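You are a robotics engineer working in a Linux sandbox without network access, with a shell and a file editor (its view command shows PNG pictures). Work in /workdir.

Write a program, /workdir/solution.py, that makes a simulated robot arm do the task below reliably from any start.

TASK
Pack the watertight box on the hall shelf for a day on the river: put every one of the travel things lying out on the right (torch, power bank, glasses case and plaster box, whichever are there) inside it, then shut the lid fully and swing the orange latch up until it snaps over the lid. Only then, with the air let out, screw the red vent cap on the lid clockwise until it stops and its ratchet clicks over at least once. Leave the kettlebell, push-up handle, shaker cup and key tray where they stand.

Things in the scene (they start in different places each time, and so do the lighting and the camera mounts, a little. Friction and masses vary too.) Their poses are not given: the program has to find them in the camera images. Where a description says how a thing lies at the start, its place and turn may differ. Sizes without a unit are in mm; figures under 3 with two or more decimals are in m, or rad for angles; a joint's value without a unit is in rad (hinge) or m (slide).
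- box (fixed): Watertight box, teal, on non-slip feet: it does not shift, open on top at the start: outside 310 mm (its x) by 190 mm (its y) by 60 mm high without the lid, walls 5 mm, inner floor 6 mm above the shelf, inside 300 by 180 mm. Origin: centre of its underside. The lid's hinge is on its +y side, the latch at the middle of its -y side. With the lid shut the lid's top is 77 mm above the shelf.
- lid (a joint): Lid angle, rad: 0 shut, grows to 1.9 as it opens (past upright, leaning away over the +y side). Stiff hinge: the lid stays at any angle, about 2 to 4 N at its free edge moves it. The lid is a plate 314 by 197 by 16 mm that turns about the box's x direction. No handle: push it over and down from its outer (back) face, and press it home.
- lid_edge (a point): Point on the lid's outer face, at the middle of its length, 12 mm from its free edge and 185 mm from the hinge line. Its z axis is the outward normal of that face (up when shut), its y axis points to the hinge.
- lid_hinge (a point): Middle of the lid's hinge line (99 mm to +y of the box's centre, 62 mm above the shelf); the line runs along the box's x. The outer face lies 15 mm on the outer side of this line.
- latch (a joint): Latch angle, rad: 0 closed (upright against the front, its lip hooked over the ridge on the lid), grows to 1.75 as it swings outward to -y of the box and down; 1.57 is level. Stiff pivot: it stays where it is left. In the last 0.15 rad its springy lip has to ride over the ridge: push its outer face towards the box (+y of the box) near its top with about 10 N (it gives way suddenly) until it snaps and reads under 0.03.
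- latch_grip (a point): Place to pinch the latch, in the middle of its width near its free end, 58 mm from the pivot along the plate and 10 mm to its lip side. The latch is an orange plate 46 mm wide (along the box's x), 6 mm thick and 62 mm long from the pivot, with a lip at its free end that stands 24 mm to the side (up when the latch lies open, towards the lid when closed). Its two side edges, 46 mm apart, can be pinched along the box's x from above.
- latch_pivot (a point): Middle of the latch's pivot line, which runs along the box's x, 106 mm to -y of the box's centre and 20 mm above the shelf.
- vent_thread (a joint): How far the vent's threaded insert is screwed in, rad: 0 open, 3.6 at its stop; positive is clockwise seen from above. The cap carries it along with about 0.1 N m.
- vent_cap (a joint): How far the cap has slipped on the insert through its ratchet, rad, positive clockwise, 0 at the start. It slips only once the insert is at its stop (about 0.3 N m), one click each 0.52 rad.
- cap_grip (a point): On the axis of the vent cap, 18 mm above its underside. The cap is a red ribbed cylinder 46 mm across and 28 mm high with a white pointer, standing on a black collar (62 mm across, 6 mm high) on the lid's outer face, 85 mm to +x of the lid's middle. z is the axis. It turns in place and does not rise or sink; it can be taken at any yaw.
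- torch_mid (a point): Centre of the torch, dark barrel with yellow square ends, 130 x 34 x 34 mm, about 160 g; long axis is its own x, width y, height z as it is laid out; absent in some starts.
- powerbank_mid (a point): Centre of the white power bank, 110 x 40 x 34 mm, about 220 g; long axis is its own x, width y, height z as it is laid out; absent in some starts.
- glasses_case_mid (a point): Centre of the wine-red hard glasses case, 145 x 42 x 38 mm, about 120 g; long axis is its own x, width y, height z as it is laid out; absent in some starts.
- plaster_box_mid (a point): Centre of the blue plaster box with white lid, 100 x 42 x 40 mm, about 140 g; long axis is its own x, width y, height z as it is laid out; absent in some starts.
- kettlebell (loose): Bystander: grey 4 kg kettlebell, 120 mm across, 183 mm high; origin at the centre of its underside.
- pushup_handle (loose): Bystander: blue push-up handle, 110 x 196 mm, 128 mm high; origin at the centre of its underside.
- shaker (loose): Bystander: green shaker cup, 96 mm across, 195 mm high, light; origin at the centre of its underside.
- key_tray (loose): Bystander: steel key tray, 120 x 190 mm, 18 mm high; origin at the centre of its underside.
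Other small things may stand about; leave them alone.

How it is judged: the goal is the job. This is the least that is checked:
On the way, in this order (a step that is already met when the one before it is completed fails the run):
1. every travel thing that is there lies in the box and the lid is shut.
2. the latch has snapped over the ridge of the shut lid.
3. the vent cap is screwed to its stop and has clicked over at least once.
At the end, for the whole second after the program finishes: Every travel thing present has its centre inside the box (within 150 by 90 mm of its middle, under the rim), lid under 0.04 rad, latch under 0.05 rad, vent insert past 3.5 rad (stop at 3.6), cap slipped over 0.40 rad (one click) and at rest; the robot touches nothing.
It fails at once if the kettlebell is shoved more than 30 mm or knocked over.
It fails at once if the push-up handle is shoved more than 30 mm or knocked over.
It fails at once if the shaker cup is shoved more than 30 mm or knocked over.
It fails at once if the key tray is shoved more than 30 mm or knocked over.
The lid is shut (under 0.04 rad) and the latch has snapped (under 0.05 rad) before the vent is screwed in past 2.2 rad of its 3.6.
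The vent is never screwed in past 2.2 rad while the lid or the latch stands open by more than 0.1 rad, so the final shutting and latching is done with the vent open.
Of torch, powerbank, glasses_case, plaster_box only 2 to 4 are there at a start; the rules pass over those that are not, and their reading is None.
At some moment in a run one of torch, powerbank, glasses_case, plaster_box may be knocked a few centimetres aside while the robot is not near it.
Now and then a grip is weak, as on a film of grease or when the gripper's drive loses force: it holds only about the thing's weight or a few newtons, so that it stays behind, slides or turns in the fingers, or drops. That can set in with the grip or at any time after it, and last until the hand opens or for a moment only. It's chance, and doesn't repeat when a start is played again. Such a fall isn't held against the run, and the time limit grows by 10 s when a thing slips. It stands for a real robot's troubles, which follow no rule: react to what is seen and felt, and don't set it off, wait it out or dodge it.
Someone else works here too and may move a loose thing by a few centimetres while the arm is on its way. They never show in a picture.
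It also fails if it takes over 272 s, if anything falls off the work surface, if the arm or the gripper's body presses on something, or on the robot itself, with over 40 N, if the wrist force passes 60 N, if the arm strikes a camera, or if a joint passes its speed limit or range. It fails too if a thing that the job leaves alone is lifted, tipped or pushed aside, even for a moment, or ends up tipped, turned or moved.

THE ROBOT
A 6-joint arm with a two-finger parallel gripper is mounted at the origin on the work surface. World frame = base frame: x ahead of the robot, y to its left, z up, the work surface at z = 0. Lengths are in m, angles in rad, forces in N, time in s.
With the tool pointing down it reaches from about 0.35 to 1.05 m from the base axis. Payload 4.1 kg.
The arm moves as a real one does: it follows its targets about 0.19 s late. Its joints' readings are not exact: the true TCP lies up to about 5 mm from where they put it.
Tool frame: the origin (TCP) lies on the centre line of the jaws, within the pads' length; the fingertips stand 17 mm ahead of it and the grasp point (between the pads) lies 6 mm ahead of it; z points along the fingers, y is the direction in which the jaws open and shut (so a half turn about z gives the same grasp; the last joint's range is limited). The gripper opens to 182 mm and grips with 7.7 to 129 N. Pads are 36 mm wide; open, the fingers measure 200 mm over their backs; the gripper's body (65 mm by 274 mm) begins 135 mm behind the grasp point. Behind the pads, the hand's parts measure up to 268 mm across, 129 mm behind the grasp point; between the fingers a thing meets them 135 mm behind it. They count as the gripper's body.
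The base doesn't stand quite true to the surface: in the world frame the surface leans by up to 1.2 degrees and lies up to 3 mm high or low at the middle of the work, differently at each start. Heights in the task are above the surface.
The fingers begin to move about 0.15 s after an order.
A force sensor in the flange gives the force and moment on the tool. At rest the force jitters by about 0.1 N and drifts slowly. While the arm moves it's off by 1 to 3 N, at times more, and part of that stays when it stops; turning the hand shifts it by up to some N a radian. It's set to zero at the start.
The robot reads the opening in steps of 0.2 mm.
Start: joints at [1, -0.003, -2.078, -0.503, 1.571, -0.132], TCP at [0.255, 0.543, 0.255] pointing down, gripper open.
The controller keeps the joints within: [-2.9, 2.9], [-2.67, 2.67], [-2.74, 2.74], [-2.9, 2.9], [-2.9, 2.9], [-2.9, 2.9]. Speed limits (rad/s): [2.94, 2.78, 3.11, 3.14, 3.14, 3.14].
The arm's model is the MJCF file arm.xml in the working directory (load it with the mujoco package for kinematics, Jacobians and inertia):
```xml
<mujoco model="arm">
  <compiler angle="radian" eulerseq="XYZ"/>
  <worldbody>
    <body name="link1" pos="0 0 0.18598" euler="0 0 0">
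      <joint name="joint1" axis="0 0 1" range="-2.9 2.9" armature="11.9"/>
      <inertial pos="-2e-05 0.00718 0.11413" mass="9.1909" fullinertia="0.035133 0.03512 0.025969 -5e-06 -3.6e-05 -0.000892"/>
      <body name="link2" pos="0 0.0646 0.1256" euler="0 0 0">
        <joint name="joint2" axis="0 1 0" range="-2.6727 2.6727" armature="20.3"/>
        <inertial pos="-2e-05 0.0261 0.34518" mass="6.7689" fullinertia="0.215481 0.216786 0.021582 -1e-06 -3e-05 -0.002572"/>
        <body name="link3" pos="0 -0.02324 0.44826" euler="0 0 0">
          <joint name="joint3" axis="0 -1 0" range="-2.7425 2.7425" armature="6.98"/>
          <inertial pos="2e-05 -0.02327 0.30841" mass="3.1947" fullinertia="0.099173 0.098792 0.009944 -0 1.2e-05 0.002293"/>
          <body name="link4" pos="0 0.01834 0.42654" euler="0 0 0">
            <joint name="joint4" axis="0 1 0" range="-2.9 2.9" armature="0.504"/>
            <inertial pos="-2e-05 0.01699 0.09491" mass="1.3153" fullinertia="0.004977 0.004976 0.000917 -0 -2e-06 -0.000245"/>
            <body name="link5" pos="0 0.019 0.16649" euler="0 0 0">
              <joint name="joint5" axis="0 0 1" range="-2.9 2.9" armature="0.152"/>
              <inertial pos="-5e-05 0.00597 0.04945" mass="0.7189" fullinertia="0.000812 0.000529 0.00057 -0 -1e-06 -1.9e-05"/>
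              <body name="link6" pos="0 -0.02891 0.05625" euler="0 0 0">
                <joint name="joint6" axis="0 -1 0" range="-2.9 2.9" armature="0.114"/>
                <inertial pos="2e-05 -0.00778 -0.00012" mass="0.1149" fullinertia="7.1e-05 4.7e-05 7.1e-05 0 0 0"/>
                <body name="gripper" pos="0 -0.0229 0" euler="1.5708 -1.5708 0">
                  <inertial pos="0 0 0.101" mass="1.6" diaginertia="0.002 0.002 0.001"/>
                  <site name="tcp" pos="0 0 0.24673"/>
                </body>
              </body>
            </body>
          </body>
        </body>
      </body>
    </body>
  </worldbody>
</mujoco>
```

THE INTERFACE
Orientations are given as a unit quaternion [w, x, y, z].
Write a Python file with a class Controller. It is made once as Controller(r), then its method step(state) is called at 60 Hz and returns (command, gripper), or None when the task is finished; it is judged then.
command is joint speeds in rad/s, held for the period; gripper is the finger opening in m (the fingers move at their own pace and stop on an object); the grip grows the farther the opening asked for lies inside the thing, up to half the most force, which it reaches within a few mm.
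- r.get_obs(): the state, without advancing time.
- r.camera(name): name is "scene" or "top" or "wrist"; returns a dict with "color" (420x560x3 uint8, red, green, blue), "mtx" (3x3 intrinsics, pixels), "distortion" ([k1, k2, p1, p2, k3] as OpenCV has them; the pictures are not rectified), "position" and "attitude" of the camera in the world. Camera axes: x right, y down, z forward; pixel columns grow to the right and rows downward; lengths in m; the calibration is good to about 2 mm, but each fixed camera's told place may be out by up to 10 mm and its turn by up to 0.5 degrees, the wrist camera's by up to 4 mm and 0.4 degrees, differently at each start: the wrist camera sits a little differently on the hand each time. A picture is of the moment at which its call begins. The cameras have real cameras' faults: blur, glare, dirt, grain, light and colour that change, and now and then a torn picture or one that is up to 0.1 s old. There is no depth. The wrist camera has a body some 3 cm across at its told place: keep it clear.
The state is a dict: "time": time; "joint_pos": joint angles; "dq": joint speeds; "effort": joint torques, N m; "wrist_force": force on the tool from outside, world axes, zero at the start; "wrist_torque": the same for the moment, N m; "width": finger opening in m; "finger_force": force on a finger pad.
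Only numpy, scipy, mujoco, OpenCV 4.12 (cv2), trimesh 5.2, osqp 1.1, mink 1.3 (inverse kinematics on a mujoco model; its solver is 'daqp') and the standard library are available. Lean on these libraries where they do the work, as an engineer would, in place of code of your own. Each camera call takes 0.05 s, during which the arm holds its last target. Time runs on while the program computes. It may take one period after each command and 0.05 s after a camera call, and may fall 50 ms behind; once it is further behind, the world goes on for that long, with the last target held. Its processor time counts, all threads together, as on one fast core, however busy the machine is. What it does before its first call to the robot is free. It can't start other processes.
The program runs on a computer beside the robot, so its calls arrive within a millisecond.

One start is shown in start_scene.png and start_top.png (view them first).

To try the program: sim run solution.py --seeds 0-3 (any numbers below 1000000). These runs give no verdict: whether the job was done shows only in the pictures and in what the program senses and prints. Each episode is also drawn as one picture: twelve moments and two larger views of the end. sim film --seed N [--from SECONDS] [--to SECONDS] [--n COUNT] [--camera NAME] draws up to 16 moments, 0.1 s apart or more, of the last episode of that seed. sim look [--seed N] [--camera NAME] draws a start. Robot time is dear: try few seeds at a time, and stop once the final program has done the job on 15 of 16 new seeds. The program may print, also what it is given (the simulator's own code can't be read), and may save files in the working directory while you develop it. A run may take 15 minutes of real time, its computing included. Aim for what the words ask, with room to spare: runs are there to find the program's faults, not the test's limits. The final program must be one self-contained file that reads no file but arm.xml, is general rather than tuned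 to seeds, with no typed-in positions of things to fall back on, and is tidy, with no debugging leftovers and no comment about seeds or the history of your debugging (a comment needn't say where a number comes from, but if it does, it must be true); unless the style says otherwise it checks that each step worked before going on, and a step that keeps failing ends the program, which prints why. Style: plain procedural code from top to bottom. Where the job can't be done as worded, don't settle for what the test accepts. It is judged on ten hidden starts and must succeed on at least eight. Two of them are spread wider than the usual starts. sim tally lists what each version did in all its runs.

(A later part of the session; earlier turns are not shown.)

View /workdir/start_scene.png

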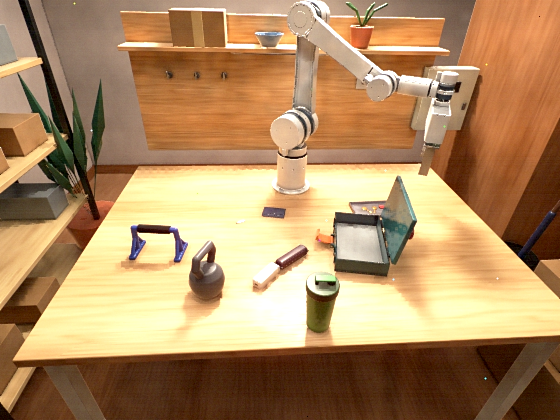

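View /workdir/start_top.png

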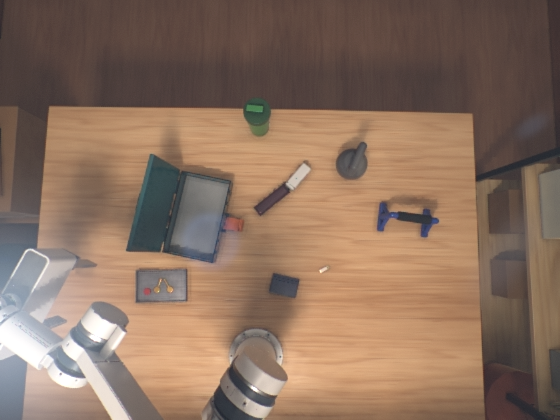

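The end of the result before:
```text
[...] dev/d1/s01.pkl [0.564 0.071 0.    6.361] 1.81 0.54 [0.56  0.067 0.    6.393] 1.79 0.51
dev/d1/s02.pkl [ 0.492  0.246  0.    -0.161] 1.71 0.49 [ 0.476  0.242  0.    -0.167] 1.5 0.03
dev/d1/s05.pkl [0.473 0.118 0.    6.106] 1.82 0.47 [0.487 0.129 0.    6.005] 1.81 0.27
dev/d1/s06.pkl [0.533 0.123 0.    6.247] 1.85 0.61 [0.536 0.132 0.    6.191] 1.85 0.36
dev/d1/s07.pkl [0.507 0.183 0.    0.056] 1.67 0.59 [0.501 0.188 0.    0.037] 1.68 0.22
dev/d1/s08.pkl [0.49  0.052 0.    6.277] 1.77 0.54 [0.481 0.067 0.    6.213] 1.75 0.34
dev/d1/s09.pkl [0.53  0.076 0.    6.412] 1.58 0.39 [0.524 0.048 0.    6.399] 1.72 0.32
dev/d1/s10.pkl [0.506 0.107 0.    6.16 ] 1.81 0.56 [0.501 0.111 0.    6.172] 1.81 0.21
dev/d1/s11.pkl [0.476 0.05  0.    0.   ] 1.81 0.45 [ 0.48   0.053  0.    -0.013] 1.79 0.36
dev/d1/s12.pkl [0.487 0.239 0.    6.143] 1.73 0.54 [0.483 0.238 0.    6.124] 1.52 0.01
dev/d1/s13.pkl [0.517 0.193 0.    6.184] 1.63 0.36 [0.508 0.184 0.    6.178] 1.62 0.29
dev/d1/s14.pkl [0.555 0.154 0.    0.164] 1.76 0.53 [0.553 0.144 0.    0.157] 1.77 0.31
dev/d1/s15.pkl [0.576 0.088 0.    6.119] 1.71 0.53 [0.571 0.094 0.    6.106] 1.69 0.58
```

```bash
cd /workdir; cat > solution.py <<'E'
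"""Pack the watertight box, shut its lid, snap the latch and screw down the vent cap.

The job is the procedure `job` near the end of the file. Procedures that take robot time are
generators which yield one command per control period.

Once the box's floor has been touched, all places are in the shelf's frame (z = 0 on the shelf).
A thing's pose is (x, y, height of its underside, yaw), the hand's is (x, y, z, yaw, pitch, roll).
"""
from itertools import product
from types import SimpleNamespace

import cv2
import mink
import mujoco
import numpy as np
from scipy.spatial.transform import Rotation

cv2.setNumThreads(1)

RATE = 60
TIP = .017          # fingertips ahead of the TCP
WIDE_OPEN = .182
TRAVEL = .3         # TCP height at which the fingertips clear everything, the open lid included
CREEP = .007        # speed at which a hard contact can still be felt in time
FLOOR, RIM, LID_TOP = .006, .06, .077
SIZES = {"torch": (.13, .034, .034), "glasses case": (.145, .042, .038),
         "plaster box": (.1, .042, .04), "power bank": (.11, .04, .034)}
BARREL = .027       # the torch is gripped by its barrel
UP = np.array([0., 0., 1.])

bot = SimpleNamespace()     # the robot's state and all that is known about the scene


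class Failure(Exception):
    """A step kept failing."""


def say(text):
    print(f"{bot.state['time']:6.1f} s  {text}")


def wrap(angle, period=2 * np.pi):
    return (angle + period / 2) % period - period / 2


def lattice(*axes):
    return np.stack(np.meshgrid(*axes, indexing="ij"), -1).reshape(-1, len(axes))


def spread(poses, xy, z):
    """Points (xy, z) of a thing's own frame on the shelf, for each of the thing's poses."""
    c, s = np.cos(poses[:, 3:]), np.sin(poses[:, 3:])
    return np.stack([poses[:, :1] + c * xy[:, 0] - s * xy[:, 1],
                     poses[:, 1:2] + s * xy[:, 0] + c * xy[:, 1], poses[:, 2:3] + z], -1)


def placed(pose, points):
    points = np.reshape(points, (-1, 3))
    return spread(np.array([pose]), points[:, :2], points[:, 2])[0]


def on_box(x, y, z, yaw=0., pitch=0., roll=0.):
    """Hand pose given in the box's frame."""
    return np.r_[placed(bot.box, (x, y, z))[0], bot.box[3] + yaw, pitch, roll]


def in_box_frame(point):
    return Rotation.from_euler("z", -bot.box[3]).apply(point[:3] - bot.box[:3])


def lid_point(angle, along, out):
    """(y, z) in the box's frame of a point on the lid, given from the hinge line."""
    return .099 - along * np.cos(angle) + out * np.sin(angle), .062 + along * np.sin(angle) + out * np.cos(angle)


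def latch_point(angle, along, lip):
    """(y, z) in the box's frame of a point on the latch, given from the pivot line."""
    return -.106 - along * np.sin(angle) + lip * np.cos(angle), .02 + along * np.cos(angle) + lip * np.sin(angle)


# ------------------------------------------------------------------ what the things look like

# A colour is (lightness, blue minus red, green minus both), in logarithms relative to the wood around.
TO_COLOUR = np.float32([[1 / 3, 1 / 3, 1 / 3], [-1, 0, 1], [-.5, 1, -.5]])
COLOURS = {  # lower corner, then upper corner of each colour's range
    "white": (-.2, .15, -.2, 1.5, 1., .08),
    "floor": (-1.2, .2, -.2, .7, 1., .1),
    "tan": (-.3, -.3, -.2, 1.1, .3, .05),
    "wine": (-2.5, -.1, -.5, -.4, .8, -.07),
    "black": (-2.5, .15, -.2, -.35, 1.1, .08),
    "grey": (-2., .25, -.2, -.1, 1.1, .08),
    "yellow": (-.7, -1.5, .04, .6, -.1, .6),
    "orange": (-.9, -1.5, -.5, .5, -.12, -.03),
    "green": (-2., -.3, .15, .4, 1.1, 1.5),
    "teal": (-2.5, .5, -.15, 0., 2.2, .5),
    "blue": (-2., .7, -.9, .2, 2.8, -.1),
}
# Weights on the step in colour from the outside of an outline to its inside.
WHITER, DARKER, YELLOWER = (3, 3, 0), (-2, 0, 0), (0, -2, 5)
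TEALER, ORANGER, GREENER, BLUER = (-.6, 1.3, 1), (0, -2, -4), (0, 0, 3), (0, 1, 0)


def side(a, b, far, near, contrast, count=5):
    """Outline from a to b with the thing on its left: at height `near` if it faces the camera, else at `far`."""
    a, b = np.array(a), np.array(b)
    along = (b - a) / np.linalg.norm(b - a)
    return [[*(a + u * (b - a)), far, near, along[1], -along[0], *contrast] for u in np.linspace(.12, .88, count)]


def rectangle(x0, x1, y0, y1, far, near, contrast, count=5):
    corners = [(x0, y0), (x1, y0), (x1, y1), (x0, y1)]
    return [side(corners[i], corners[(i + 1) % 4], far, near, contrast, count) for i in range(4)]


def circle(radius, z, contrast):
    arcs = np.linspace(0, 2 * np.pi, 24, endpoint=False).reshape(6, 4)
    return [[[radius * np.cos(a), radius * np.sin(a), z, z, np.cos(a), np.sin(a), *contrast] for a in arc]
            for arc in arcs]


def patch(colour, xs, ys, z):
    return [[x, y, z, *COLOURS[colour]] for x in xs for y in ys]


def make_model(sides, patches, period, fill=.22):
    """A look repeats after a turn by `period`; the first patch's colour covers at least `fill` of its middle."""
    def shares(groups):
        member = np.repeat(np.eye(len(groups)), [len(group) for group in groups], axis=0)
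        return np.float32(member / member.sum(0))
    edges = np.float32(np.vstack(sides))
    return SimpleNamespace(edges=edges, sides=shares(sides), spots=np.float32(np.vstack(patches)),
                           patches=shares(patches), period=period, fill=fill, size=np.abs(edges[:, :2]).max())


MODELS = {
    "torch": make_model(
        rectangle(-.057, .031, -.0135, .0135, .017, .017, DARKER)
        + rectangle(.031, .065, -.017, .017, .034, .01, YELLOWER, 3)[:3],
        [patch("black", (-.045, -.03, -.015, .023), (-.005, .005), .028),
         patch("yellow", (.041, .055), (-.007, .007), .034)], 2 * np.pi),
    "glasses case": make_model(
        rectangle(-.0725, .0725, -.021, .021, .032, .004, (-1.5, 0, -3)),
        [patch("wine", (-.058, -.035, -.012, .012, .035, .058), (-.011, .011), .038)], np.pi),
    "plaster box": make_model(
        rectangle(-.05, .05, -.021, .021, .04, .036, (3.5, 1.5, 0)),
        [patch("white", (-.04, -.033, .033, .04), (-.012, 0, .012), .04),
         patch("tan", (-.015, 0, .015), (0,), .04)], np.pi),
    "power bank": make_model(
        rectangle(-.055, .055, -.02, .02, .031, .008, WHITER),
        [patch("white", (-.04, -.025, .025, .04), (-.01, .01), .034),
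         patch("white", (-.015, 0, .015), (-.005, .005), .034)], np.pi),
    "box": make_model(
        [side((-.155, -.095), (-.035, -.095), RIM, 0, TEALER, 8), side((.035, -.095), (.155, -.095), RIM, 0, TEALER, 8),
         side((.155, -.095), (.155, .095), RIM, 0, TEALER, 10), side((-.155, .095), (-.155, -.095), RIM, 0, TEALER, 10),
         side((-.023, -.11), (-.023, -.165), .02, .015, ORANGER), side((.023, -.165), (.023, -.11), .02, .015, ORANGER)]
        + rectangle(-.15, .15, -.09, .09, FLOOR, RIM, (1.2, -.6, 0), 8),
        [patch("floor", (-.09, 0, .09), (-.04, .04), FLOOR), patch("orange", (-.01, .01), (-.135, -.15), .02),
         patch("teal", (-.12, -.04, .04, .12), (.11,), .14)], 2 * np.pi, .4),
    "shaker": make_model(
        circle(.048, .175, GREENER),
        [patch("green", (-.025, 0, .025), (-.025, 0, .025), .18), patch("green", (-.015, .015), (-.015, .015), .04)], 0, .4),
    "kettlebell": make_model(
        circle(.06, .06, (-1, 1.5, 0)), [patch("grey", (-.033, 0, .033), (-.033, 0, .033), .09)], 0, .4),
    "push-up handle": make_model(
        rectangle(-.055, .055, -.098, -.072, .01, .005, BLUER) + rectangle(-.055, .055, .072, .098, .01, .005, BLUER)
        + rectangle(-.016, .016, -.06, .06, .112, .112, DARKER)[1::2],
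        [patch("blue", (-.04, -.02, .02, .04), (-.085, .085), .012),
         patch("black", (0,), (-.04, -.02, 0, .02, .04), .12)], np.pi, .03),
}


# ------------------------------------------------------------------ the room the things take up

def block(low, high, step=.007):
    """Points on the faces of a cuboid."""
    points = lattice(*(np.linspace(a, b, int((b - a) / step) + 2) for a, b in zip(low, high)))
    return points[(np.isclose(points, low) | np.isclose(points, high)).any(1)]


def turned(radii, heights):
    """Points on an upright round body with this profile."""
    z, angle = lattice(np.linspace(heights[0], heights[-1], 20), np.linspace(0, 2 * np.pi, 40)).T
    radius = np.interp(z, heights, radii)
    return np.c_[radius * np.cos(angle), radius * np.sin(angle), z]


SHAPES = {name: [block((-l / 2, -w / 2, 0), (l / 2, w / 2, h))] for name, (l, w, h) in SIZES.items()}
SHAPES["shaker"] = [turned((.038, .049, .049), (0, .15, .195))]
SHAPES["kettlebell"] = [turned((.04, .06, .06, .05, .063, .063), (0, .04, .08, .11, .14, .183))]
SHAPES["push-up handle"] = [block((-.017, -.098, .095), (.017, .098, .128))] + [
    part for y in (-.085, .085) for part in (block((-.055, y - .013, 0), (.055, y + .013, .035)),
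                                             block((-.025, y - .013, .035), (.025, y + .013, .1)))]


def lid_shape(angle):
    x, along, out = block((-.157, 0, -.001), (.157, .197, .015), .012).T
    return np.column_stack([x, *lid_point(angle, along, out)])


def latch_shape(angle):
    parts = block((-.023, 0, -.003), (.023, .062, .003)), block((-.023, .06, -.003), (.023, .066, .024))
    return [np.column_stack([p[:, 0], *latch_point(angle, p[:, 1], p[:, 2])]) for p in parts]


def box_shape():
    walls = [block((-.155, y, .02), (.155, y + .005, RIM)) for y in (-.095, .09)]
    walls += [block((x, -.095, .02), (x + .005, .095, RIM)) for x in (-.155, .15)]
    return [np.vstack(walls), lid_shape(bot.lid), *latch_shape(bot.latch)]


def obstacles(but=None, box=True):
    """Points on everything that stands about, with the margin to keep from each in a fourth column."""
    parts = [(placed(bot.box, np.vstack(box_shape())), 0.)] if box else []
    parts += [(placed(t.pose, np.vstack(SHAPES[t.name])), 0.) for t in bot.things if t is not but]
    parts += [(placed(t.pose, np.vstack(SHAPES[t.name])), .005) for t in bot.bystanders]
    return np.vstack([np.c_[points, np.full(len(points), margin)] for points, margin in parts])


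def attitude(poses):
    return Rotation.from_euler("ZYX", np.asarray(poses)[..., 3:]).as_matrix() * [1, -1, -1]


def distance(points, origins, turns, centre, half):
    """Least distance from the obstacle points to a cuboid, for each pose of its frame; mirrored in its y."""
    middle = origins + turns @ np.multiply(centre, (1, 0, 1))
    reach = np.abs(turns) @ np.add(half, (0, centre[1], 0)) + .05
    near = points[((points[:, :3] > (middle - reach).min(0)) & (points[:, :3] < (middle + reach).max(0))).all(1)]
    least = np.full(len(origins), .05)
    for i in range(len(origins) if len(near) else 0):
        beyond = np.abs(np.abs((near[:, :3] - middle[i]) @ turns[i]) - (0, centre[1], 0)) - half
        gaps = np.linalg.norm(np.maximum(beyond, 0), axis=1) + np.minimum(beyond.max(1), 0)
        least[i] = (gaps - near[:, 3]).min()
    return least


def finger_room(points, poses, opening):
    return distance(points, poses[:, :3], attitude(poses), (0, opening / 2 + .005, -.054), (.018, .005, .071))


def body_room(points, poses):
    body = distance(points, poses[:, :3], attitude(poses), (0, 0, -.19), (.033, .137, .067))
    camera = distance(points, poses[:, :3], attitude(poses), (.069, 0, -.228), (.02, .03, .02))
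    return np.minimum(body, camera)


def thing_room(points, name, poses):
    half = np.array(SIZES[name]) / 2
    return distance(points, poses[:, :3], Rotation.from_euler("z", poses[:, 3:]).as_matrix(), (0, 0, half[2]), half)


# ------------------------------------------------------------------ finding things in pictures

def project(view, points):
    p = (points - np.float32(view.place)) @ np.float32(view.mtx @ view.turn.T).T
    return p[..., :2] / np.maximum(p[..., 2:], 1e-3)


def outline_of(view, points):
    return cv2.convexHull(np.int32(np.round(np.clip(project(view, points), -9999, 9999))))


def without(view, parts):
    """A copy of the view in which these convex parts are blanked out."""
    image = view.image.copy()
    for points in parts:
        cv2.fillConvexPoly(image, outline_of(view, points), (0, 0, 0, 0))
    return SimpleNamespace(**{**vars(view), "image": image})


def parts_of(things):
    return [placed(thing.pose, part) for thing in things for part in SHAPES[thing.name]]


def make_view(shots, hidden):
    """Merge pictures from one place into a view: three colour channels and a fourth that is 1 where it is usable."""
    shot = shots[-1]
    rgb = np.median([s["color"] for s in shots], axis=0).astype(np.float32)
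    if np.any(shot["distortion"]):
        rgb = cv2.undistort(rgb, shot["mtx"], shot["distortion"])
    colour = np.log(cv2.GaussianBlur(rgb, (0, 0), .6) + 22) @ TO_COLOUR.T
    turn = Rotation.from_quat(shot["attitude"], scalar_first=True).as_matrix()
    view = without(SimpleNamespace(image=np.dstack([colour, np.ones_like(rgb[..., 0])]), mtx=shot["mtx"],
                                   turn=turn, place=np.array(shot["position"])), hidden)
    small = cv2.resize(view.image, None, fx=.125, fy=.125, interpolation=cv2.INTER_AREA)
    wood = cv2.inRange(small, (0, -.95, -.04, .99), (9, -.2, .2, 2)) * np.exp(2 * (small[..., 0] - 6)) + 1e-6
    sums = np.dstack([small[..., :3] * wood[..., None], wood])
    sums = cv2.GaussianBlur(sums, (0, 0), 5) + .02 * cv2.GaussianBlur(sums, (0, 0), 20)
    view.image[..., :3] -= cv2.resize(sums[..., :3] / sums[..., 3:], rgb.shape[1::-1])
    return view


def sample(view, points):
    """Colour at an (n, m, 3) array of points, and whether each is in sight."""
    got = cv2.remap(view.image, np.float32(project(view, points)), None, cv2.INTER_LINEAR)
    return got[..., :3], got[..., 3] > .99


def likeness(colour, limits):
    inside = np.minimum(colour - limits[..., :3], limits[..., 3:] - colour) / np.float32([.3, .2, .08])
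    return np.clip(np.minimum(np.minimum(inside[..., 0], inside[..., 1]), inside[..., 2]) + .5, 0, 1)


def colour_match(view, model, poses):
    colour, seen = sample(view, spread(poses, model.spots[:, :2], model.spots[:, 2]))
    return (((2 * likeness(colour, model.spots[:, 3:]) - 1) * seen) @ model.patches).mean(1)


def outline_match(view, model, poses, reach):
    """How strongly the outline shows (-1 to 1) across +-reach, and the share of it that is in sight."""
    e = model.edges
    c, s = np.cos(poses[:, 3:]), np.sin(poses[:, 3:])
    dx, dy = np.float32(view.place[0]) - poses[:, :1], np.float32(view.place[1]) - poses[:, 1:2]
    facing = (c * dx + s * dy - e[:, 0]) * e[:, 4] + (c * dy - s * dx - e[:, 1]) * e[:, 5] > 0
    z = np.where(facing, e[:, 3], e[:, 2])
    inner, seen_in = sample(view, spread(poses, e[:, :2] - reach * e[:, 4:6], z))
    outer, seen_out = sample(view, spread(poses, e[:, :2] + reach * e[:, 4:6], z))
    seen = np.float32(seen_in & seen_out)
    step = np.clip(np.einsum("nmk,mk->nm", inner - outer, e[:, 6:]), -3, 3)
    share = seen @ model.sides
    step = (step * seen) @ model.sides / np.maximum(share, 1e-3)
    return (share * step / (np.abs(step) + .6)).mean(1), share.mean(1)


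def in_batches(function, poses):
    return np.concatenate([function(part) for part in np.array_split(np.float32(poses), len(poses) // 4000 + 1)])


def score(views, model, poses, reach=.003):
    return in_batches(lambda part: sum(outline_match(view, model, part, reach)[0] + .35 * colour_match(view, model, part)
                                       for view in views), poses)


def quality(views, name, pose):
    """Score in the view that shows the thing best: about 1 for a clear match, under 0.5 for a chance one."""
    return -1. if pose is None else max(score([view], MODELS[name], [pose])[0] for view in views)


def refine(views, name, pose, coarsest=.004):
    """Climb to the best pose nearby on finer and finer grids."""
    model, k = MODELS[name], np.arange(-2, 3)
    grid = lattice(k, k, [0], k / model.size if model.period else [0])
    for step in (s for s in (.008, .004, .002, .001, .0005) if s <= coarsest):
        poses = pose + step * grid
        pose = poses[np.argmax(score(views, model, poses, max(1.3 * step, .002)))]
    return pose


def search(views, name, centre, span, step=.006):
    """The best pose within +-span of centre (x, y, height of the underside), or None."""
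    model = MODELS[name]
    xs, ys = (np.arange(-s, s + 1e-9, step) for s in np.broadcast_to(span, 2))
    grid = np.float32(lattice(xs, ys, [0]) + centre[:3]).reshape(len(xs), len(ys), 3)
    key = model.spots[0]
    samples = [sample(view, grid + np.float32(key[2] * UP)) for view in views]
    like = np.max([likeness(colour, key[3:]) * seen for colour, seen in samples], axis=0)
    width = 2 * int(np.hypot(*key[:2]) / step / 1.5) + 1
    places = grid[cv2.blur(like, (width, width)) > model.fill]
    if not len(places):
        return None
    yaws = np.arange(0, model.period + 1e-9, 1.6 * step / model.size)
    poses = np.c_[np.repeat(places, len(yaws), axis=0), np.tile(yaws, len(places))]
    colours = in_batches(lambda part: sum(colour_match(view, model, part) for view in views), poses)
    poses = poses[np.argsort(-colours)[:12000]]
    scores, found = score(views, model, poses, step), []
    for _ in range(3):
        best = poses[np.argmax(scores)]
        found.append(refine(views, name, best, step))
        scores[np.linalg.norm(poses[:, :2] - best[:2], axis=1) < .02] = -np.inf
    return found[np.argmax(score(views, model, found))]


def lid_angle(views):
    """The open lid's angle, from the outline of its free edge."""
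    def match(angle):
        y, z = lid_point(angle, .197, .015)
        edge = make_model([side((.157, y), (-.157, y), z, z, TEALER, 12)], [patch("teal", (0,), (y - .008,), z)], 0)
        return score(views, edge, [bot.box])[0]
    return max(np.arange(1.3, 1.92, .015), key=match)


def latch_angle(view):
    """The angle at which the latch best covers the orange in a view from its outer side."""
    gain = (2 * likeness(view.image[..., :3], np.float32(COLOURS["orange"])) - 1) * view.image[..., 3]

    def match(angle):
        mask = np.zeros(gain.shape, np.uint8)
        for part in latch_shape(angle):
            cv2.fillConvexPoly(mask, outline_of(view, placed(bot.box, part)), 1)
        return gain[mask > 0].sum()
    return max(np.arange(0, 1.76, .025), key=match)


# ------------------------------------------------------------------ moving and sensing

ARM = mujoco.MjModel.from_xml_path("arm.xml")
CONFIG = mink.Configuration(ARM)
TASK = mink.FrameTask("tcp", "site", 1., 1.)


def hand_in_world():
    CONFIG.update(bot.state["joint_pos"])
    return CONFIG.data.site_xpos[0].copy(), CONFIG.data.site_xmat[0].reshape(3, 3).copy()


def tcp():
    return (hand_in_world()[0] - bot.origin) @ bot.level


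def force():
    return bot.state["wrist_force"] @ bot.level


def joints(pose, q, rounds=2):
    turn = mink.SO3.from_matrix(bot.level @ attitude(pose))
    TASK.set_target(mink.SE3.from_rotation_and_translation(turn, bot.level @ pose[:3] + bot.origin))
    CONFIG.update(q)
    for _ in range(rounds):
        CONFIG.integrate_inplace(mink.solve_ik(CONFIG, [TASK], 1., "daqp", 1e-6, limits=[]), 1.)
    return CONFIG.q


def bearing(pose):
    return np.arctan2(pose[1], pose[0])


def within_twist(pose):
    """The same hand pose with its yaw in the turn that the last joint can reach."""
    return np.r_[pose[:3], bearing(pose) + wrap(pose[3] - bearing(pose)), pose[4:]]


def arm_fits(points, pose):
    """Whether the arm reaches the pose with its wrist clear of the obstacles and of its own shoulder."""
    q = joints(pose, np.array([bearing(pose), 0, -2.1, -.5, np.pi / 2, bearing(pose) - pose[3]]), 8)
    shoulder, wrist = CONFIG.data.xanchor[1], CONFIG.data.xanchor[3]
    link = (np.linspace(wrist, CONFIG.data.xanchor[5], 6) - bot.origin) @ bot.level
    room = np.linalg.norm(points[:, None, :3] - link, axis=2).min()
    return (np.abs(q) < ARM.jnt_range[:, 1] - .12).all() and np.linalg.norm(wrist - shoulder) > .135 and room > .06


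def command(pose):
    """One control period: aim at the pose, and keep the grip at `bot.squeeze` newtons if that is set."""
    speed = np.clip((joints(pose, bot.q) - bot.q) * RATE, -2.4, 2.4)
    bot.q, bot.pose = bot.q + speed / RATE, np.array(pose)
    if bot.squeeze:
        bot.opening += 8e-5 * (bot.state["finger_force"] - bot.squeeze) / RATE
        bot.opening = max(bot.opening, bot.state["width"] - .002, 0)
    yield speed, bot.opening


def wait(seconds):
    for _ in range(round(seconds * RATE)):
        yield from command(bot.pose)


def ease(seconds):
    u = np.linspace(0, 1, int(seconds * RATE) + 2)[1:]
    return u ** 3 * (10 - 15 * u + 6 * u * u)


def back_off(direction):
    """Take the load off a contact at once; returns where the TCP was."""
    where = tcp()
    yield from command(bot.pose - np.r_[direction, 0, 0, 0] * .004)
    yield from command(np.r_[where - .003 * direction, bot.pose[3:]])
    return where


def move(goal, speed=.4, settle=0., limit=np.inf):
    """Go in a straight line. Returns False if it stopped because the force grew by `limit`."""
    start, zero = bot.pose, force()
    change = goal - start
    length = np.linalg.norm(change[:3])
    seconds = max(length / speed, np.abs(change[3:]).max() / 1.1) + .35
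    for u in np.r_[ease(seconds), np.ones(round(settle * RATE))]:
        yield from command(start + u * change)
        if np.linalg.norm(force() - zero) > limit:
            yield from back_off(change[:3] / length)
            return False
    return True


def at_height(z, pose=None):
    pose = bot.pose if pose is None else pose
    return np.r_[pose[:2], z, pose[3:]]


def travel(goal, height=TRAVEL):
    """Rise to `height`, go over to the goal and come to rest there."""
    if bot.pose[2] < height - .005:
        yield from move(at_height(height))
    if goal[2] < height - .005:
        yield from move(at_height(height, goal))
    yield from move(goal, settle=.5)


def feel_down(z, limit=3., speed=CREEP):
    """Creep down to height z. Returns the TCP's place if something is met on the way, else None."""
    zero = force()
    for height in np.r_[np.arange(bot.pose[2], z, -speed / RATE), np.full(10, z)]:
        yield from command(at_height(height))
        if force()[2] - zero[2] > limit:
            return (yield from back_off(-UP))
    return None


def give_way(zero):
    """This period's shift of the hand that yields to the force on it; the arm is softest sideways."""
    load = force() - zero
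    sideways = np.array([-np.sin(bearing(bot.pose)), np.cos(bearing(bot.pose)), 0])
    return np.r_[1e-4 * load + 2.5e-4 * sideways * (sideways @ load), 0, 0, 0] / RATE


def grip(squeeze, speed, least, fixed=False):
    """Close on a thing with a set force, centring on it if it is fixed. False if the jaws shut to under `least`."""
    zero, settled = force(), 0
    while bot.state["finger_force"] < 4 and bot.opening > least - .004:
        bot.opening -= speed / RATE
        yield from command(bot.pose + fixed * give_way(zero))
    bot.opening, bot.squeeze = bot.state["width"] - .0007, squeeze
    for _ in range((5 if fixed else 2) * RATE):
        yield from command(bot.pose + fixed * give_way(zero))
        calm = abs(bot.state["finger_force"] / squeeze - 1) < .3 and np.linalg.norm(force() - zero) < (3 if fixed else 30)
        settled = settled + 1 if calm else 0
        if settled > 15:
            break
    return holding(least)


def holding(least):
    return bot.state["width"] > least and bot.state["finger_force"] > .3


def release(opening):
    bot.squeeze, bot.opening = 0, opening
    yield from wait(.45)


def look(camera):
    """Take a view from three pictures, with the hand and the arm blanked out."""
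    shots = []
    for _ in range(3):
        shots.append(bot.robot.camera(camera))
        yield from wait(1 / RATE)
    place, turn = hand_in_world()
    fingers = [lattice((-.021, .021), s * (bot.state["width"] / 2 + np.array([-.005, .015])), (-.13, .02)) for s in (-1, 1)]
    hidden = [p @ turn.T + place for p in fingers + [lattice((-.04, .037), (-.145, .145), (-.21, -.122))]]
    if camera != "wrist":
        cube, links = lattice(*[(-.065, .065)] * 3), CONFIG.data.xanchor
        hidden += [np.vstack([a + cube, b + cube]) for a, b in zip(links[:-1], links[1:])]
    view = make_view(shots, hidden)
    view.tool = turn @ np.eye(3)
    view.place = view.place + (turn @ bot.mount if camera == "wrist" else 0)
    return relevel(view)


def relevel(view):
    view.place, view.turn = (view.place - bot.origin) @ bot.level, bot.level.T @ view.turn
    return view


def look_from_top():
    view = yield from look("top")
    view.place += bot.top_shift
    return view


# ------------------------------------------------------------------ finding the box and the things

def find_box():
    """Locate the box, and with it the shelf's plane and the errors in the cameras' told places."""
    for _ in range(3):
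        top = yield from look("top")
        scene = yield from look("scene")
        bot.box = search([top, scene], "box", np.array([.6, .15, 0]), (.35, .45), .014)
        if quality([top, scene], "box", bot.box) > .35:
            break
        yield from wait(1)
    else:
        raise Failure("the box is nowhere to be seen")
    bot.box[3] = wrap(bot.box[3])

    # Two wrist views half a turn apart: the camera's mounting error shifts them in opposite ways.
    views = []
    for sign in (1, -1):
        yield from travel(on_box(0, -.02 - .03 * sign, .33, sign * np.pi / 2))
        views.append((yield from look("wrist")))
    fits = [refine([view], "box", bot.box, .008) for view in views]
    if np.linalg.norm(fits[0][:2] - fits[1][:2]) > .025 or quality(views, "box", fits[0]) < .4:
        raise Failure("the wrist camera does not find the box where the fixed cameras see it")
    bot.box = np.mean(fits, axis=0)

    bot.opening, touches, height = 0., [], FLOOR + TIP + .018
    for x, y in ((.05, 0), (-.06, -.055), (-.06, .055)):
        yield from travel(on_box(x, y, height, -np.pi / 2), height)
        touch = yield from feel_down(height - .04)
        if touch is None:
            raise Failure("the box's floor is not felt where it should be")
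        touches.append(touch)
        height = touches[0][2] + .006
    normal = np.cross(touches[2] - touches[0], touches[1] - touches[0])
    normal /= np.linalg.norm(normal)
    if normal[2] < np.cos(.04):
        raise Failure("the box's floor does not feel level")
    bot.level = Rotation.align_vectors([normal], [UP])[0].as_matrix()
    bot.origin = (touches[0] @ normal - FLOOR - TIP) * normal
    bot.pose = np.r_[(bot.pose[:3] - bot.origin) @ bot.level, bot.pose[3:]]

    fits = [refine([relevel(view)], "box", bot.box) for view in views]
    bot.box = np.mean(fits, axis=0)
    bot.mount = np.mean([(bot.box - fit)[:3] @ view.tool for fit, view in zip(fits, views)], axis=0)
    bot.top_shift = (bot.box - refine([relevel(top)], "box", bot.box, .008))[:3]
    top.place += bot.top_shift
    bot.lid = lid_angle([top, views[0]])
    say(f"box at {bot.box.round(4)}, lid open by {bot.lid:.2f} rad")
    print(bot.mount, bot.top_shift, normal, bot.origin, fits)
    return top


def is_inside(pose):
    x, y, _ = in_box_frame(pose)
    return abs(x) < .155 and abs(y) < .095


def shelf_only(view):
    """The view without the box, the bystanders and the things in the box."""
    return without(view, [placed(bot.box, part) for part in box_shape()] + parts_of(bot.bystanders))


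def survey(top):
    """Look over the shelf to the right of the box, and note the bystanders and whatever may be a travel thing."""
    views, bot.opening = [top], WIDE_OPEN
    for reach in (.72, .55, .38):
        yield from travel(np.array([reach, min(bot.box[1] - .36, -.25), .4, 0, 0, 0]))
        views.append((yield from look("wrist")))
    middle, span = np.array([.6, -.2, 0]), (.42, .6)
    if not bot.bystanders:
        clear = [without(view, [placed(bot.box, part) for part in box_shape()]) for view in views]
        for name in ("shaker", "push-up handle", "kettlebell"):
            pose = search([without(view, parts_of(bot.bystanders)) for view in clear], name, middle, span, .009)
            print(name, pose, [round(quality([v], name, pose),2) for v in views])
            if quality(views, name, pose) > .35:
                bot.bystanders.append(SimpleNamespace(name=name, pose=pose))
    bot.things = [thing for thing in bot.things if is_inside(thing.pose)]
    views = [shelf_only(view) for view in views]
    for name in SIZES:
        pose = search(views, name, middle, span)
        sure = quality(views, name, pose)
        print(name, pose, [round(quality([v], name, pose),2) for v in views])
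        refuted = sure > 0 and any(other == name and np.linalg.norm(pose[:2] - at) < .03 for other, at in bot.refuted)
        if sure > (.9 if name == "plaster box" else .6) and not refuted:
            bot.things.append(SimpleNamespace(name=name, pose=pose, sure=sure))
            views = [without(view, parts_of(bot.things[-1:])) for view in views]
    lying = [thing for thing in bot.things if not is_inside(thing.pose)]
    say("lying out: " + (", ".join(thing.name for thing in lying) or "nothing"))
    return lying


def follow(view, thing, span=.09):
    """Update a thing's pose from a view; returns the quality of the match."""
    others = [other for other in bot.things if other is not thing and other.sure > .7]
    view = view if is_inside(thing.pose) else shelf_only(view)
    pose = refine([view], thing.name, thing.pose)
    sure = quality([view], thing.name, pose)
    if sure < .8:
        moved = search([without(view, parts_of(others))], thing.name, thing.pose, span, .005)
        if quality([view], thing.name, moved) > sure + .08:
            pose, sure = moved, quality([view], thing.name, moved)
    print('  follow', thing.name, sure, ((pose - thing.pose)*1000).round(0))
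    if sure > .5:
        thing.pose = pose
    return sure


def check_box():
    """Look into the box and update the poses of the things in it; those that are not there are forgotten."""
    yield from move(at_height(.12), .2)
    bot.opening = WIDE_OPEN
    yield from travel(on_box(0, .04, TRAVEL, -np.pi / 2), .3)
    view = yield from look("wrist")
    for thing in [thing for thing in bot.things if is_inside(thing.pose)]:
        thing.sure = follow(view, thing, .16)


# ------------------------------------------------------------------ packing

def hand_for(pose, grasp):
    """Hand pose that holds a thing at this pose, with the fingertips 6 mm above its underside."""
    height = .006 + TIP * np.cos(grasp.pitch) + .018 * abs(np.sin(grasp.pitch))
    return within_twist(np.r_[placed(pose, (grasp.offset, 0, height))[0], pose[3] + grasp.yaw, grasp.pitch, 0])


def thing_for(hands, grasp):
    """Poses of the held thing for these hand poses."""
    yaw = hands[:, 3] - grasp.yaw
    height = hand_for(np.zeros(4), grasp)[2]
    return np.c_[hands[:, :3] - np.c_[grasp.offset * np.cos(yaw), grasp.offset * np.sin(yaw), height + 0 * yaw], yaw]


def plan_place(thing, grasp, points):
    """Hand pose that lays the thing in the box, filling it from its far end; None if there is no room."""
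    spots = [(x, 0, yaw) for x in np.arange(.12, -.125, -.004) for yaw in (np.pi / 2, -np.pi / 2)]
    spots += list(product((.05, 0, -.05), (-.04, .04), (0, np.pi)))
    poses = np.array([on_box(x, y, FLOOR, yaw)[:4] for x, y, yaw in spots])
    hands = np.array([hand_for(pose, grasp) for pose in poses])
    room = np.minimum.reduce([thing_room(points, thing.name, poses) - .002, body_room(points, hands) - .008,
                              finger_room(points, hands, grasp.width + .008)])
    twist = np.abs(hands[:, 3] - hand_for(thing.pose, grasp)[3])
    cost = [-x + .5 * (y != 0) for x, y, _ in spots] + 80 * np.maximum(.009 - room, 0) + .001 * twist
    return next((hands[i] for i in np.argsort(cost) if room[i] > .002 and arm_fits(points, hands[i])), None)


def plan_grasp(thing):
    """The roomiest plain grasp from which the thing can also be laid in the box, or None."""
    points, (length, width, _) = obstacles(thing), SIZES[thing.name]
    offsets = (0, -.015, -.03) if thing.name == "torch" else (0, -.015, .015, -.03, .03)
    across = BARREL if thing.name == "torch" else width
    holds = [(offset, yaw, across) for offset in offsets for yaw in (0, np.pi)] + [(0, s * np.pi / 2, length) for s in (-1, 1)]
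    grasps = [SimpleNamespace(offset=offset, yaw=yaw, width=span, pitch=pitch)
              for (offset, yaw, span), pitch in product(holds, (0, -.2, .2, -.4, .4))]
    hands = np.array([hand_for(thing.pose, grasp) for grasp in grasps])
    body, options = body_room(points, hands), []
    for grasp, hand, room in zip(grasps, hands, body):
        for gap in (.016, .011, .006) if room > .004 else ():
            fingers = finger_room(points, hand[None], grasp.width + 2 * gap)[0]
            cost = (8 * abs(grasp.offset) + abs(grasp.pitch) + 2 * (grasp.width == length) + 40 * (.016 - gap)
                    + 100 * max(.01 - fingers, 0) + 60 * max(.022 - room, 0) + .04 * abs(hand[3] - bot.pose[3]))
            if fingers > 0:
                options.append((cost, SimpleNamespace(**vars(grasp), opening=grasp.width + 2 * gap), hand, fingers, room))
    for _, grasp, hand, f, r in sorted(options, key=lambda option: option[0])[:12]:
        if arm_fits(points, hand) and plan_place(thing, grasp, points) is not None:
            print(grasp, 'room', round(f,4), round(r,4))
            return grasp
    return None


def pick(thing):
    """Find the thing again from close by and grip it. Returns the grasp, or None."""
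    bot.opening = WIDE_OPEN
    yaw = bearing(thing.pose) + wrap(thing.pose[3] - bearing(thing.pose), np.pi)
    yield from travel(np.r_[thing.pose[:2], TRAVEL, yaw, 0, 0])
    view = yield from look("wrist")
    if follow(view, thing) < (.5 if thing.sure > .75 else .65):
        say(f"no {thing.name} there")
        bot.refuted.append((thing.name, thing.pose[:2]))
        bot.things.remove(thing)
        return None
    bot.present.add(thing.name)

    for _ in range(3):
        grasp = plan_grasp(thing)
        if grasp is None:
            say(f"no room to grip the {thing.name}")
            return None
        hand, before = hand_for(thing.pose, grasp), thing.pose
        above = at_height(hand[2] + .075, hand)
        wide = finger_room(obstacles(thing), above[None], .11)[0] > .01
        bot.opening = max(.11 * wide, grasp.opening)
        yield from travel(above)
        follow((yield from look("wrist")), thing)
        if np.linalg.norm(thing.pose[:2] - before[:2]) < .01 and abs(wrap(thing.pose[3] - before[3])) < .12:
            break
    else:
        return None
    hand, bot.opening = hand_for(thing.pose, grasp), grasp.opening
    yield from move(at_height(above[2], hand))
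    yield from move(at_height(hand[2] + .041, hand), settle=.3)
    if (yield from feel_down(hand[2] + .024)) is not None:
        say(f"a finger came down on something beside the {thing.name}")
        return None
    if (yield from move(at_height(hand[2] + .003, hand), .04, .15, limit=5)):
        yield from feel_down(hand[2])
    if (yield from grip(15, .03, grasp.width - .012)) and bot.state["width"] < grasp.width + .012:
        return grasp
    say(f"the fingers closed to {bot.state['width'] * 1000:.0f} mm, which is not the {thing.name}")
    yield from release(grasp.opening)
    return None


def carry_height(thing, grasp, goal):
    """The lowest TCP height at which the held thing gets to above the goal."""
    points = obstacles(thing)
    for height in (.115, .15, .19, .25):
        hands = np.linspace(at_height(height), at_height(height, goal), 30)
        if min(thing_room(points, thing.name, thing_for(hands, grasp)).min(), body_room(points, hands).min(),
               finger_room(points, hands, grasp.width).min()) > .02:
            return height
    return TRAVEL


def stow(thing, grasp):
    """Carry the gripped thing over and lay it in the box. False if it slipped out of the fingers."""
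    goal, least = plan_place(thing, grasp, obstacles(thing)), grasp.width - .012
    if goal is None:
        yield from release(grasp.opening)
        return True
    height = carry_height(thing, grasp, goal)
    for pose, speed in ((at_height(bot.pose[2] + .015), .1), (at_height(height), .25), (at_height(height, goal), .25),
                        (at_height(goal[2] + .066, goal), .25)):
        yield from move(pose, speed, .15)
        if not holding(least):
            say(f"the {thing.name} slipped out of the fingers")
            bot.squeeze = 0
            return False
    yield from wait(.25)
    if (yield from move(at_height(goal[2] + .044, goal), .03, .15, limit=4)) \
            and (yield from feel_down(goal[2] + .024)) is None \
            and (yield from move(at_height(goal[2] + .004, goal), .03, .15, limit=4)):
        yield from feel_down(goal[2] - .006)
    print('  placed', tcp()[2] - goal[2], bot.state['width'], bot.state['finger_force'], in_box_frame(goal), height)
    thing.pose = thing_for(goal[None], grasp)[0]
    yield from release(bot.state["width"] + .008)
    return True


def pack(top):
    for _ in range(5):
        lying = yield from survey(top)
        if not lying:
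            break
        for thing in sorted(lying, key=lambda thing: -thing.sure):
            grasp = yield from pick(thing)
            if grasp and (yield from stow(thing, grasp)):
                yield from check_box()
                say(f"the {thing.name} is in the box")
        yield from travel(on_box(0, .2, TRAVEL, 0))
        top = yield from look_from_top()
    else:
        raise Failure("things still lie out after several rounds")


# ------------------------------------------------------------------ lid, latch and vent

def shut_lid():
    """Sweep the lid over with the closed fingers and press it home."""
    def pushing(angle):
        y, z = lid_point(angle, .16, .015)
        overhang = .037 * max(-np.cos(angle), 0)
        return on_box(-.02, y + overhang + .018, z + TIP, -np.pi / 2)

    bot.opening = 0.
    yield from travel(pushing(2.02))
    zero = force()
    for u in ease(5):
        yield from command(pushing(2.02 - 1.97 * u))
        if np.linalg.norm(force() - zero) > 15:
            yield from back_off(-UP)
            raise Failure("something keeps the lid from shutting")
    yield from wait(.3)
    for _ in range(2):
        touch = yield from feel_down(LID_TOP + TIP - .005, 12, .004)
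        if touch is not None and touch[2] - TIP < LID_TOP + .0025:
            bot.lid = 0.
            say(f"the lid is shut, its top at {(touch[2] - TIP) * 1000:.1f} mm")
            return
        yield from wait(.5)
    raise Failure("the lid does not press down to its shut height")


def look_at_latch():
    bot.opening = .1
    yield from travel(on_box(0, -.17, .17, -np.pi / 2), .17)
    bot.latch = latch_angle((yield from look("wrist")))
    print('  latch', bot.latch)


def raise_latch():
    """Pinch the latch by its side edges and swing it most of the way up."""
    points, angles = obstacles(box=False), np.linspace(bot.latch, .4, 8)

    def pinching(angle, yaw, pitch, roll):
        pose = on_box(0, *latch_point(angle, .058, .013), yaw, pitch, roll)
        return pose - np.r_[.006 * attitude(pose)[:, 2], 0, 0, 0]

    def cost(lean):
        room = body_room(points, np.array([pinching(angle, *lean) for angle in angles])).min()
        return abs(lean[1]) + 2 * abs(lean[2]) + 60 * max(.018 - room, 0), room

    lean = min(product([-np.pi / 2], (0, -.2, .2), (0, -.1, .1, -.2, .2, -.3, .3)), key=cost)
    print('  lean', lean, cost(lean))
    if cost(lean)[1] < .003:
        raise Failure("a bystander leaves the hand no room at the latch")
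    bot.opening = .066 + .04 * abs(lean[2])
    start = pinching(bot.latch, *lean)
    yield from travel(at_height(start[2] + .005, start), .15)
    yield from feel_down(start[2])
    zero = force()
    if (yield from grip(12, .01, .036, fixed=True)):
        shift = bot.pose - start
        for u in ease(4):
            shift += give_way(zero)
            yield from command(pinching(bot.latch + (.4 - bot.latch) * u, *lean) + shift)
            if np.linalg.norm(force() - zero) > 30:
                break
        yield from wait(.2)
    yield from release(.075)


def snap_latch():
    """Push the raised latch home with the back of a finger. True if it ends where a closed latch stands."""
    bot.opening, inward = 0., on_box(0, 1, 0)[:3] - on_box(0, 0, 0)[:3]
    outside = latch_point(bot.latch, .066, -.003)[0] - .009 - .012
    yield from travel(on_box(0, outside, .06 + TIP), .13)
    if outside < -.135:
        yield from move(on_box(0, -.135, .06 + TIP), .04, .3, limit=8)
    zero = force()
    while in_box_frame(tcp())[1] + .009 < -.1 and (zero - force()) @ inward < 22:
        slide = give_way(zero)[:3]
        slide = 2 * (slide - inward * (slide @ inward))
        yield from command(bot.pose + np.r_[slide + inward * .004 / RATE, 0, 0, 0])
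    face = in_box_frame((yield from back_off(inward)))[1] + .009
    yield from move(bot.pose - np.r_[.012 * inward, 0, 0, 0])
    print('  face', face)
    return -.1125 < face < -.104


def close_latch():
    yield from look_at_latch()
    for _ in range(5):
        snapped = False
        if bot.latch > .8:
            yield from raise_latch()
        else:
            snapped = yield from snap_latch()
        yield from look_at_latch()
        if snapped and bot.latch < .11:
            say("the latch has snapped")
            return
    raise Failure(f"the latch will not close, it stands at {bot.latch:.2f} rad")


def screw_cap():
    """Turn the cap clockwise until the ratchet is felt to click over."""
    for _ in range(4):
        bot.opening = .07
        start = on_box(.085, 0, LID_TOP + .012 + TIP)
        start[3] = bearing(start) + 2.5
        yield from travel(start, .16)
        zero = force()
        if (yield from grip(30, .01, .036, fixed=True)):
            for k in range(int(5.2 / .7 * RATE)):
                yield from command(bot.pose + give_way(zero) - [0, 0, 0, min(k / 15, 1) * .7 / RATE, 0, 0])
            yield from wait(.3)
        yield from release(.07)
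        return


def job():
    bot.q, bot.opening, bot.squeeze = np.array(bot.state["joint_pos"]), WIDE_OPEN, 0
    bot.level, bot.origin, bot.mount = np.eye(3), np.zeros(3), np.zeros(3)
    bot.things, bot.bystanders, bot.refuted, bot.present, bot.latch = [], [], [], set(), 1.6
    place, turn = hand_in_world()
    bot.pose = np.r_[place, np.arctan2(turn[1, 0], turn[0, 0]), 0, 0]
    try:
        top = yield from find_box()
        yield from pack(top)
        yield from shut_lid()
        yield from close_latch()
        yield from screw_cap()
        say("done")
    except Failure as failure:
        say(f"giving up: {failure}")
    yield from move(at_height(max(bot.pose[2], .2)), .2, .4)


class Controller:
    def __init__(self, r):
        bot.robot = r
        self.job = job()

    def step(self, state):
        bot.state = state
        return next(self.job, None)
E
cat > go.sh <<'E'
cat solution.py dev/rec.py > dev/x.py; sim run dev/x.py --seeds $1
E
sh go.sh 7
```

```text
seed 7: stopped at 147.54 s: the program stopped with an error, or used up its computing time (147.54 s, 4.91 s of it while the program computed)
  peaks (forces smoothed over 0.04 s; joint_speed as a share of its limit): {'wrist_N': 31.94, 'joint_speed': 0.75}; upsets: ['powerbank knocked at 30.2 s']
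  printed:
    Traceback (most recent call last):
      File "/workdir/dev/x.py", line 989, in step
        if s.r.f: _pk.dump(np.r_[st['time'],bot.pose,tcp(),st['wrist_force'],st['wrist_torque'],st['width'],st['finger_force'],bot.opening,st['joint_pos']],s.r.f)
                  ~~~~~~~~^^^^^^^^^^^^^^^^^^^^^^^^^^^^^^^^^^^^^^^^^^^^^^^^^^^^^^^^^^^^^^^^^^^^^^^^^^^^^^^^^^^^^^^^^^^^^^^^^^^^^^^^^^^^^^^^^^^^^^^^^^^^^^^^^^^^^^^^
    OSError: [Errno 27] File too large
    dev/w/35385391.pkl
      16.2 s  box at [0.5065 0.1875 0.     0.0451], lid open by 1.31 rad
    [2.96745067e-03 1.09280920e-03 8.76967677e-08] [-0.001  0.005  0.   ] [-0.00745223 -0.01549232  0.99985222] [ 2.25608894e-05  4.69014840e-05 -3.02695400e-03] [array([0.50550001, 0.18449999, 0.        , 0.04513888]), array([0.50750001, 0.19049999, 0.        , 0.04513888])]
    shaker [ 0.75449998 -0.0715      0.          0.        ] [np.float32(0.15), np.float32(0.78), np.float32(0.3), np.float32(0.0)]
    push-up handle [ 0.51650001 -0.52849997  0.          0.23775509] [np.float32(0.8), np.float32(0.0), np.float32(0.69), np.float32(0.98)]
    kettlebell [ 0.68350002 -0.27299999  0.          0.        ] [np.float32(0.57), np.float32(0.82), np.float32(0.75), np.float32(0.0)]
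    torch [ 0.51649997 -0.21699999  0.          5.87692368] [np.float32(0.72), np.float32(0.0), np.float32(0.93), np.float32(1.01)]
    glasses case [ 0.24350001 -0.1075      0.          0.75310352] [np.float32(0.28), np.float32(0.0), np.float32(0.0), np.float32(0.13)]
    plaster box [ 0.39349999 -0.337       0.          1.27400001] [np.float32(1.08), np.float32(0.0), np.float32(0.0), np.float32(1.17)]
    power bank [ 0.42900001 -0.116       0.          2.49818199] [np.float32(1.1), np.float32(0.0), np.float32(0.41), np.float32(1.17)]
      22.7 s  lying out: torch, plaster box, power bank
      follow plaster box 1.1476948 [-1.  0.  0. 10.]
    namespace(offset=0, yaw=3.141592653589793, width=0.042, pitch=0, opening=0.07400000000000001) room 0.05 0.0237
      follow plaster box 0.6889415 [  0.  -2.   0. -60.]
      placed -0.0005269735105576448 0.043165999999999996 15.571510791778564 [1.04000000e-01 2.11954748e-18 2.90000000e-02] 0.3
      follow plaster box 1.161761 [ 2.  3.  0. 40.]
      53.0 s  the plaster box is in the box
      follow power bank 0.9721068 [-49. -28.   0. -16.]
    namespace(offset=0, yaw=3.141592653589793, width=0.04, pitch=0.2, opening=0.07200000000000001) room 0.0656 0.05
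      follow power bank 0.84442407 [-2.  2.  0. 73.]
      placed 3.753939187861599e-06 0.041583999999999996 16.294295133802734 [ 4.00000000e-02 -5.63135042e-18  3.22371798e-02] 0.115
      follow plaster box 1.1578281 [ 0. -1.  0.  0.]
      follow power bank 1.0595781 [  2.  -2.   0. -64.]
      78.9 s  the power bank is in the box
      follow torch 1.0410255 [-2.  1.  0. -8.]
    namespace(offset=0, yaw=0, width=0.027, pitch=0, opening=0.059) room 0.05 0.0491
      follow torch 0.7756593 [ -0.   2.   0. -15.]
      placed -9.293000723743783e-05 0.02599 15.56062325835228 [-1.60000000e-02  1.71114609e-18  2.90000000e-02] 0.3
      follow torch 0.9709765 [ -8.  -1.   0. 169.]
      follow plaster box 1.158687 [ 0.  0.  0. 10.]
      follow power bank 1.0653653 [0. 0. 0. 0.]
     106.3 s  the torch is in the box
    torch [ 0.27999999 -0.12650001  0.          4.38461583] [np.float32(0.17), np.float32(0.0), np.float32(0.0), np.float32(0.29)]
    glasses case [ 0.24300001 -0.1045      0.          0.62206903] [np.float32(0.22), np.float32(0.0), np.float32(0.0), np.float32(0.18)]
    plaster box [0.40400001 0.36299999 0.         0.616     ] [np.float32(0.4), np.float32(0.0), np.float32(0.0), np.float32(0.0)]
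    power bank [0.399      0.36749999 0.         0.56000004] [np.float32(0.62), np.float32(0.0), np.float32(0.0), np.float32(0.0)]
     114.5 s  lying out: power bank
      follow power bank 0.8478694 [ -54.   75.    0. 1049.]
    namespace(offset=0, yaw=0, width=0.04, pitch=0, opening=0.07200000000000001) room 0.05 0.1312
      follow power bank 0.8068536 [-11.  48.   0. 900.]
    namespace(offset=0, yaw=0, width=0.04, pitch=0, opening=0.07200000000000001) room 0.05 0.1078
      follow power bank 0.79696035 [  -70.   -68.     0. -1282.]
    namespace(offset=0, yaw=0, width=0.04, pitch=0, opening=0.07200000000000001) room 0.05 0.0687
      follow power bank 0.8530462 [21. 46.  0. 82.]
    torch [ 0.27949999 -0.12800001  0.          4.38461583] [np.float32(0.17), np.float32(0.0), np.float32(0.0), np.float32(0.29)]
    glasses case [ 0.24350001 -0.1075      0.          0.73931041] [np.float32(0.26), np.float32(0.0), np.float32(0.0), np.float32(0.14)]
    plaster box [0.40350001 0.36299999 0.         0.616     ] [np.float32(0.41), np.float32(0.0), np.float32(0.0), np.float32(0.0)]
    power bank [0.399      0.36749999 0.         0.56000004] [np.float32(0.62), np.float32(0.0), np.float32(0.0), np.float32(0.0)]
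     137.7 s  lying out: power bank
      follow power bank 0.8502246 [ -55.   75.    0. 1067.]
    namespace(offset=0, yaw=0, width=0.04, pitch=0, opening=0.07200000000000001) room 0.05 0.132
      follow power bank 0.8040072 [ -7.  44.   0. 645.]
    namespace(offset=0, yaw=0, width=0.04, pitch=0, opening=0.07200000000000001) room 0.05 0.1335
    Traceback (most recent call last):
      File "/workdir/dev/x.py", line 987, in step
        try: o=s.c.step(st)
               ~~~~~~~~^^^^
      File "/workdir/dev/x.py", line 972, in step
        return next(self.job, None)
      File "/workdir/dev/x.py", line 955, in job
        yield from pack(top)
      File "/workdir/dev/x.py", line 821, in pack
        grasp = yield from pick(thing)
                ^^^^^^^^^^^^^^^^^^^^^^
      File "/workdir/dev/x.py", line 759, in pick
        follow((yield from look("wrist")), thing)
                ^^^^^^^^^^^^^^^^^^^^^^^^
      File "/workdir/dev/x.py", line 542, in look
        shots.append(bot.robot.camera(camera))
                     ~~~~~~~~~~~~~~~~^^^^^^^^
      File "/workdir/dev/x.py", line 983, in camera
        _pk.dump(dict(c,name=n,t=bot.state['time'],q=bot.state['joint_pos'],width=bot.state['width'],level=bot.level.copy(),origin=bot.origin.copy(),info={k:v for k,v in vars(bot).items() if k in('box','mount','things','bystanders','shift','pose')}),s.f); return c
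        ~~~~~~~~^^^^^^^^^^^^^^^^^^^^^^^^^^^^^^^^^^^^^^^^^^^^^^^^^^^^^^^^^^^^^^^^^^^^^^^^^^^^^^^^^^^^^^^^^^^^^^^^^^^^^^^^^^^^^^^^^^^^^^^^^^^^^^^^^^^^^^^^^^^^^^^^^^^^^^^^^^^^^^^^^^^^^^^^^^^^^^^^^^^^^^^^^^^^^^^^^^^^^^^^^^^^^^^^^^^^^^^^^^^^^^^^^^^^^^^^^^^^^^
    OSError: [Errno 27] File too large
seed 7 drawn, picture: /workdir/pics/film_20_7.png
1 run
```

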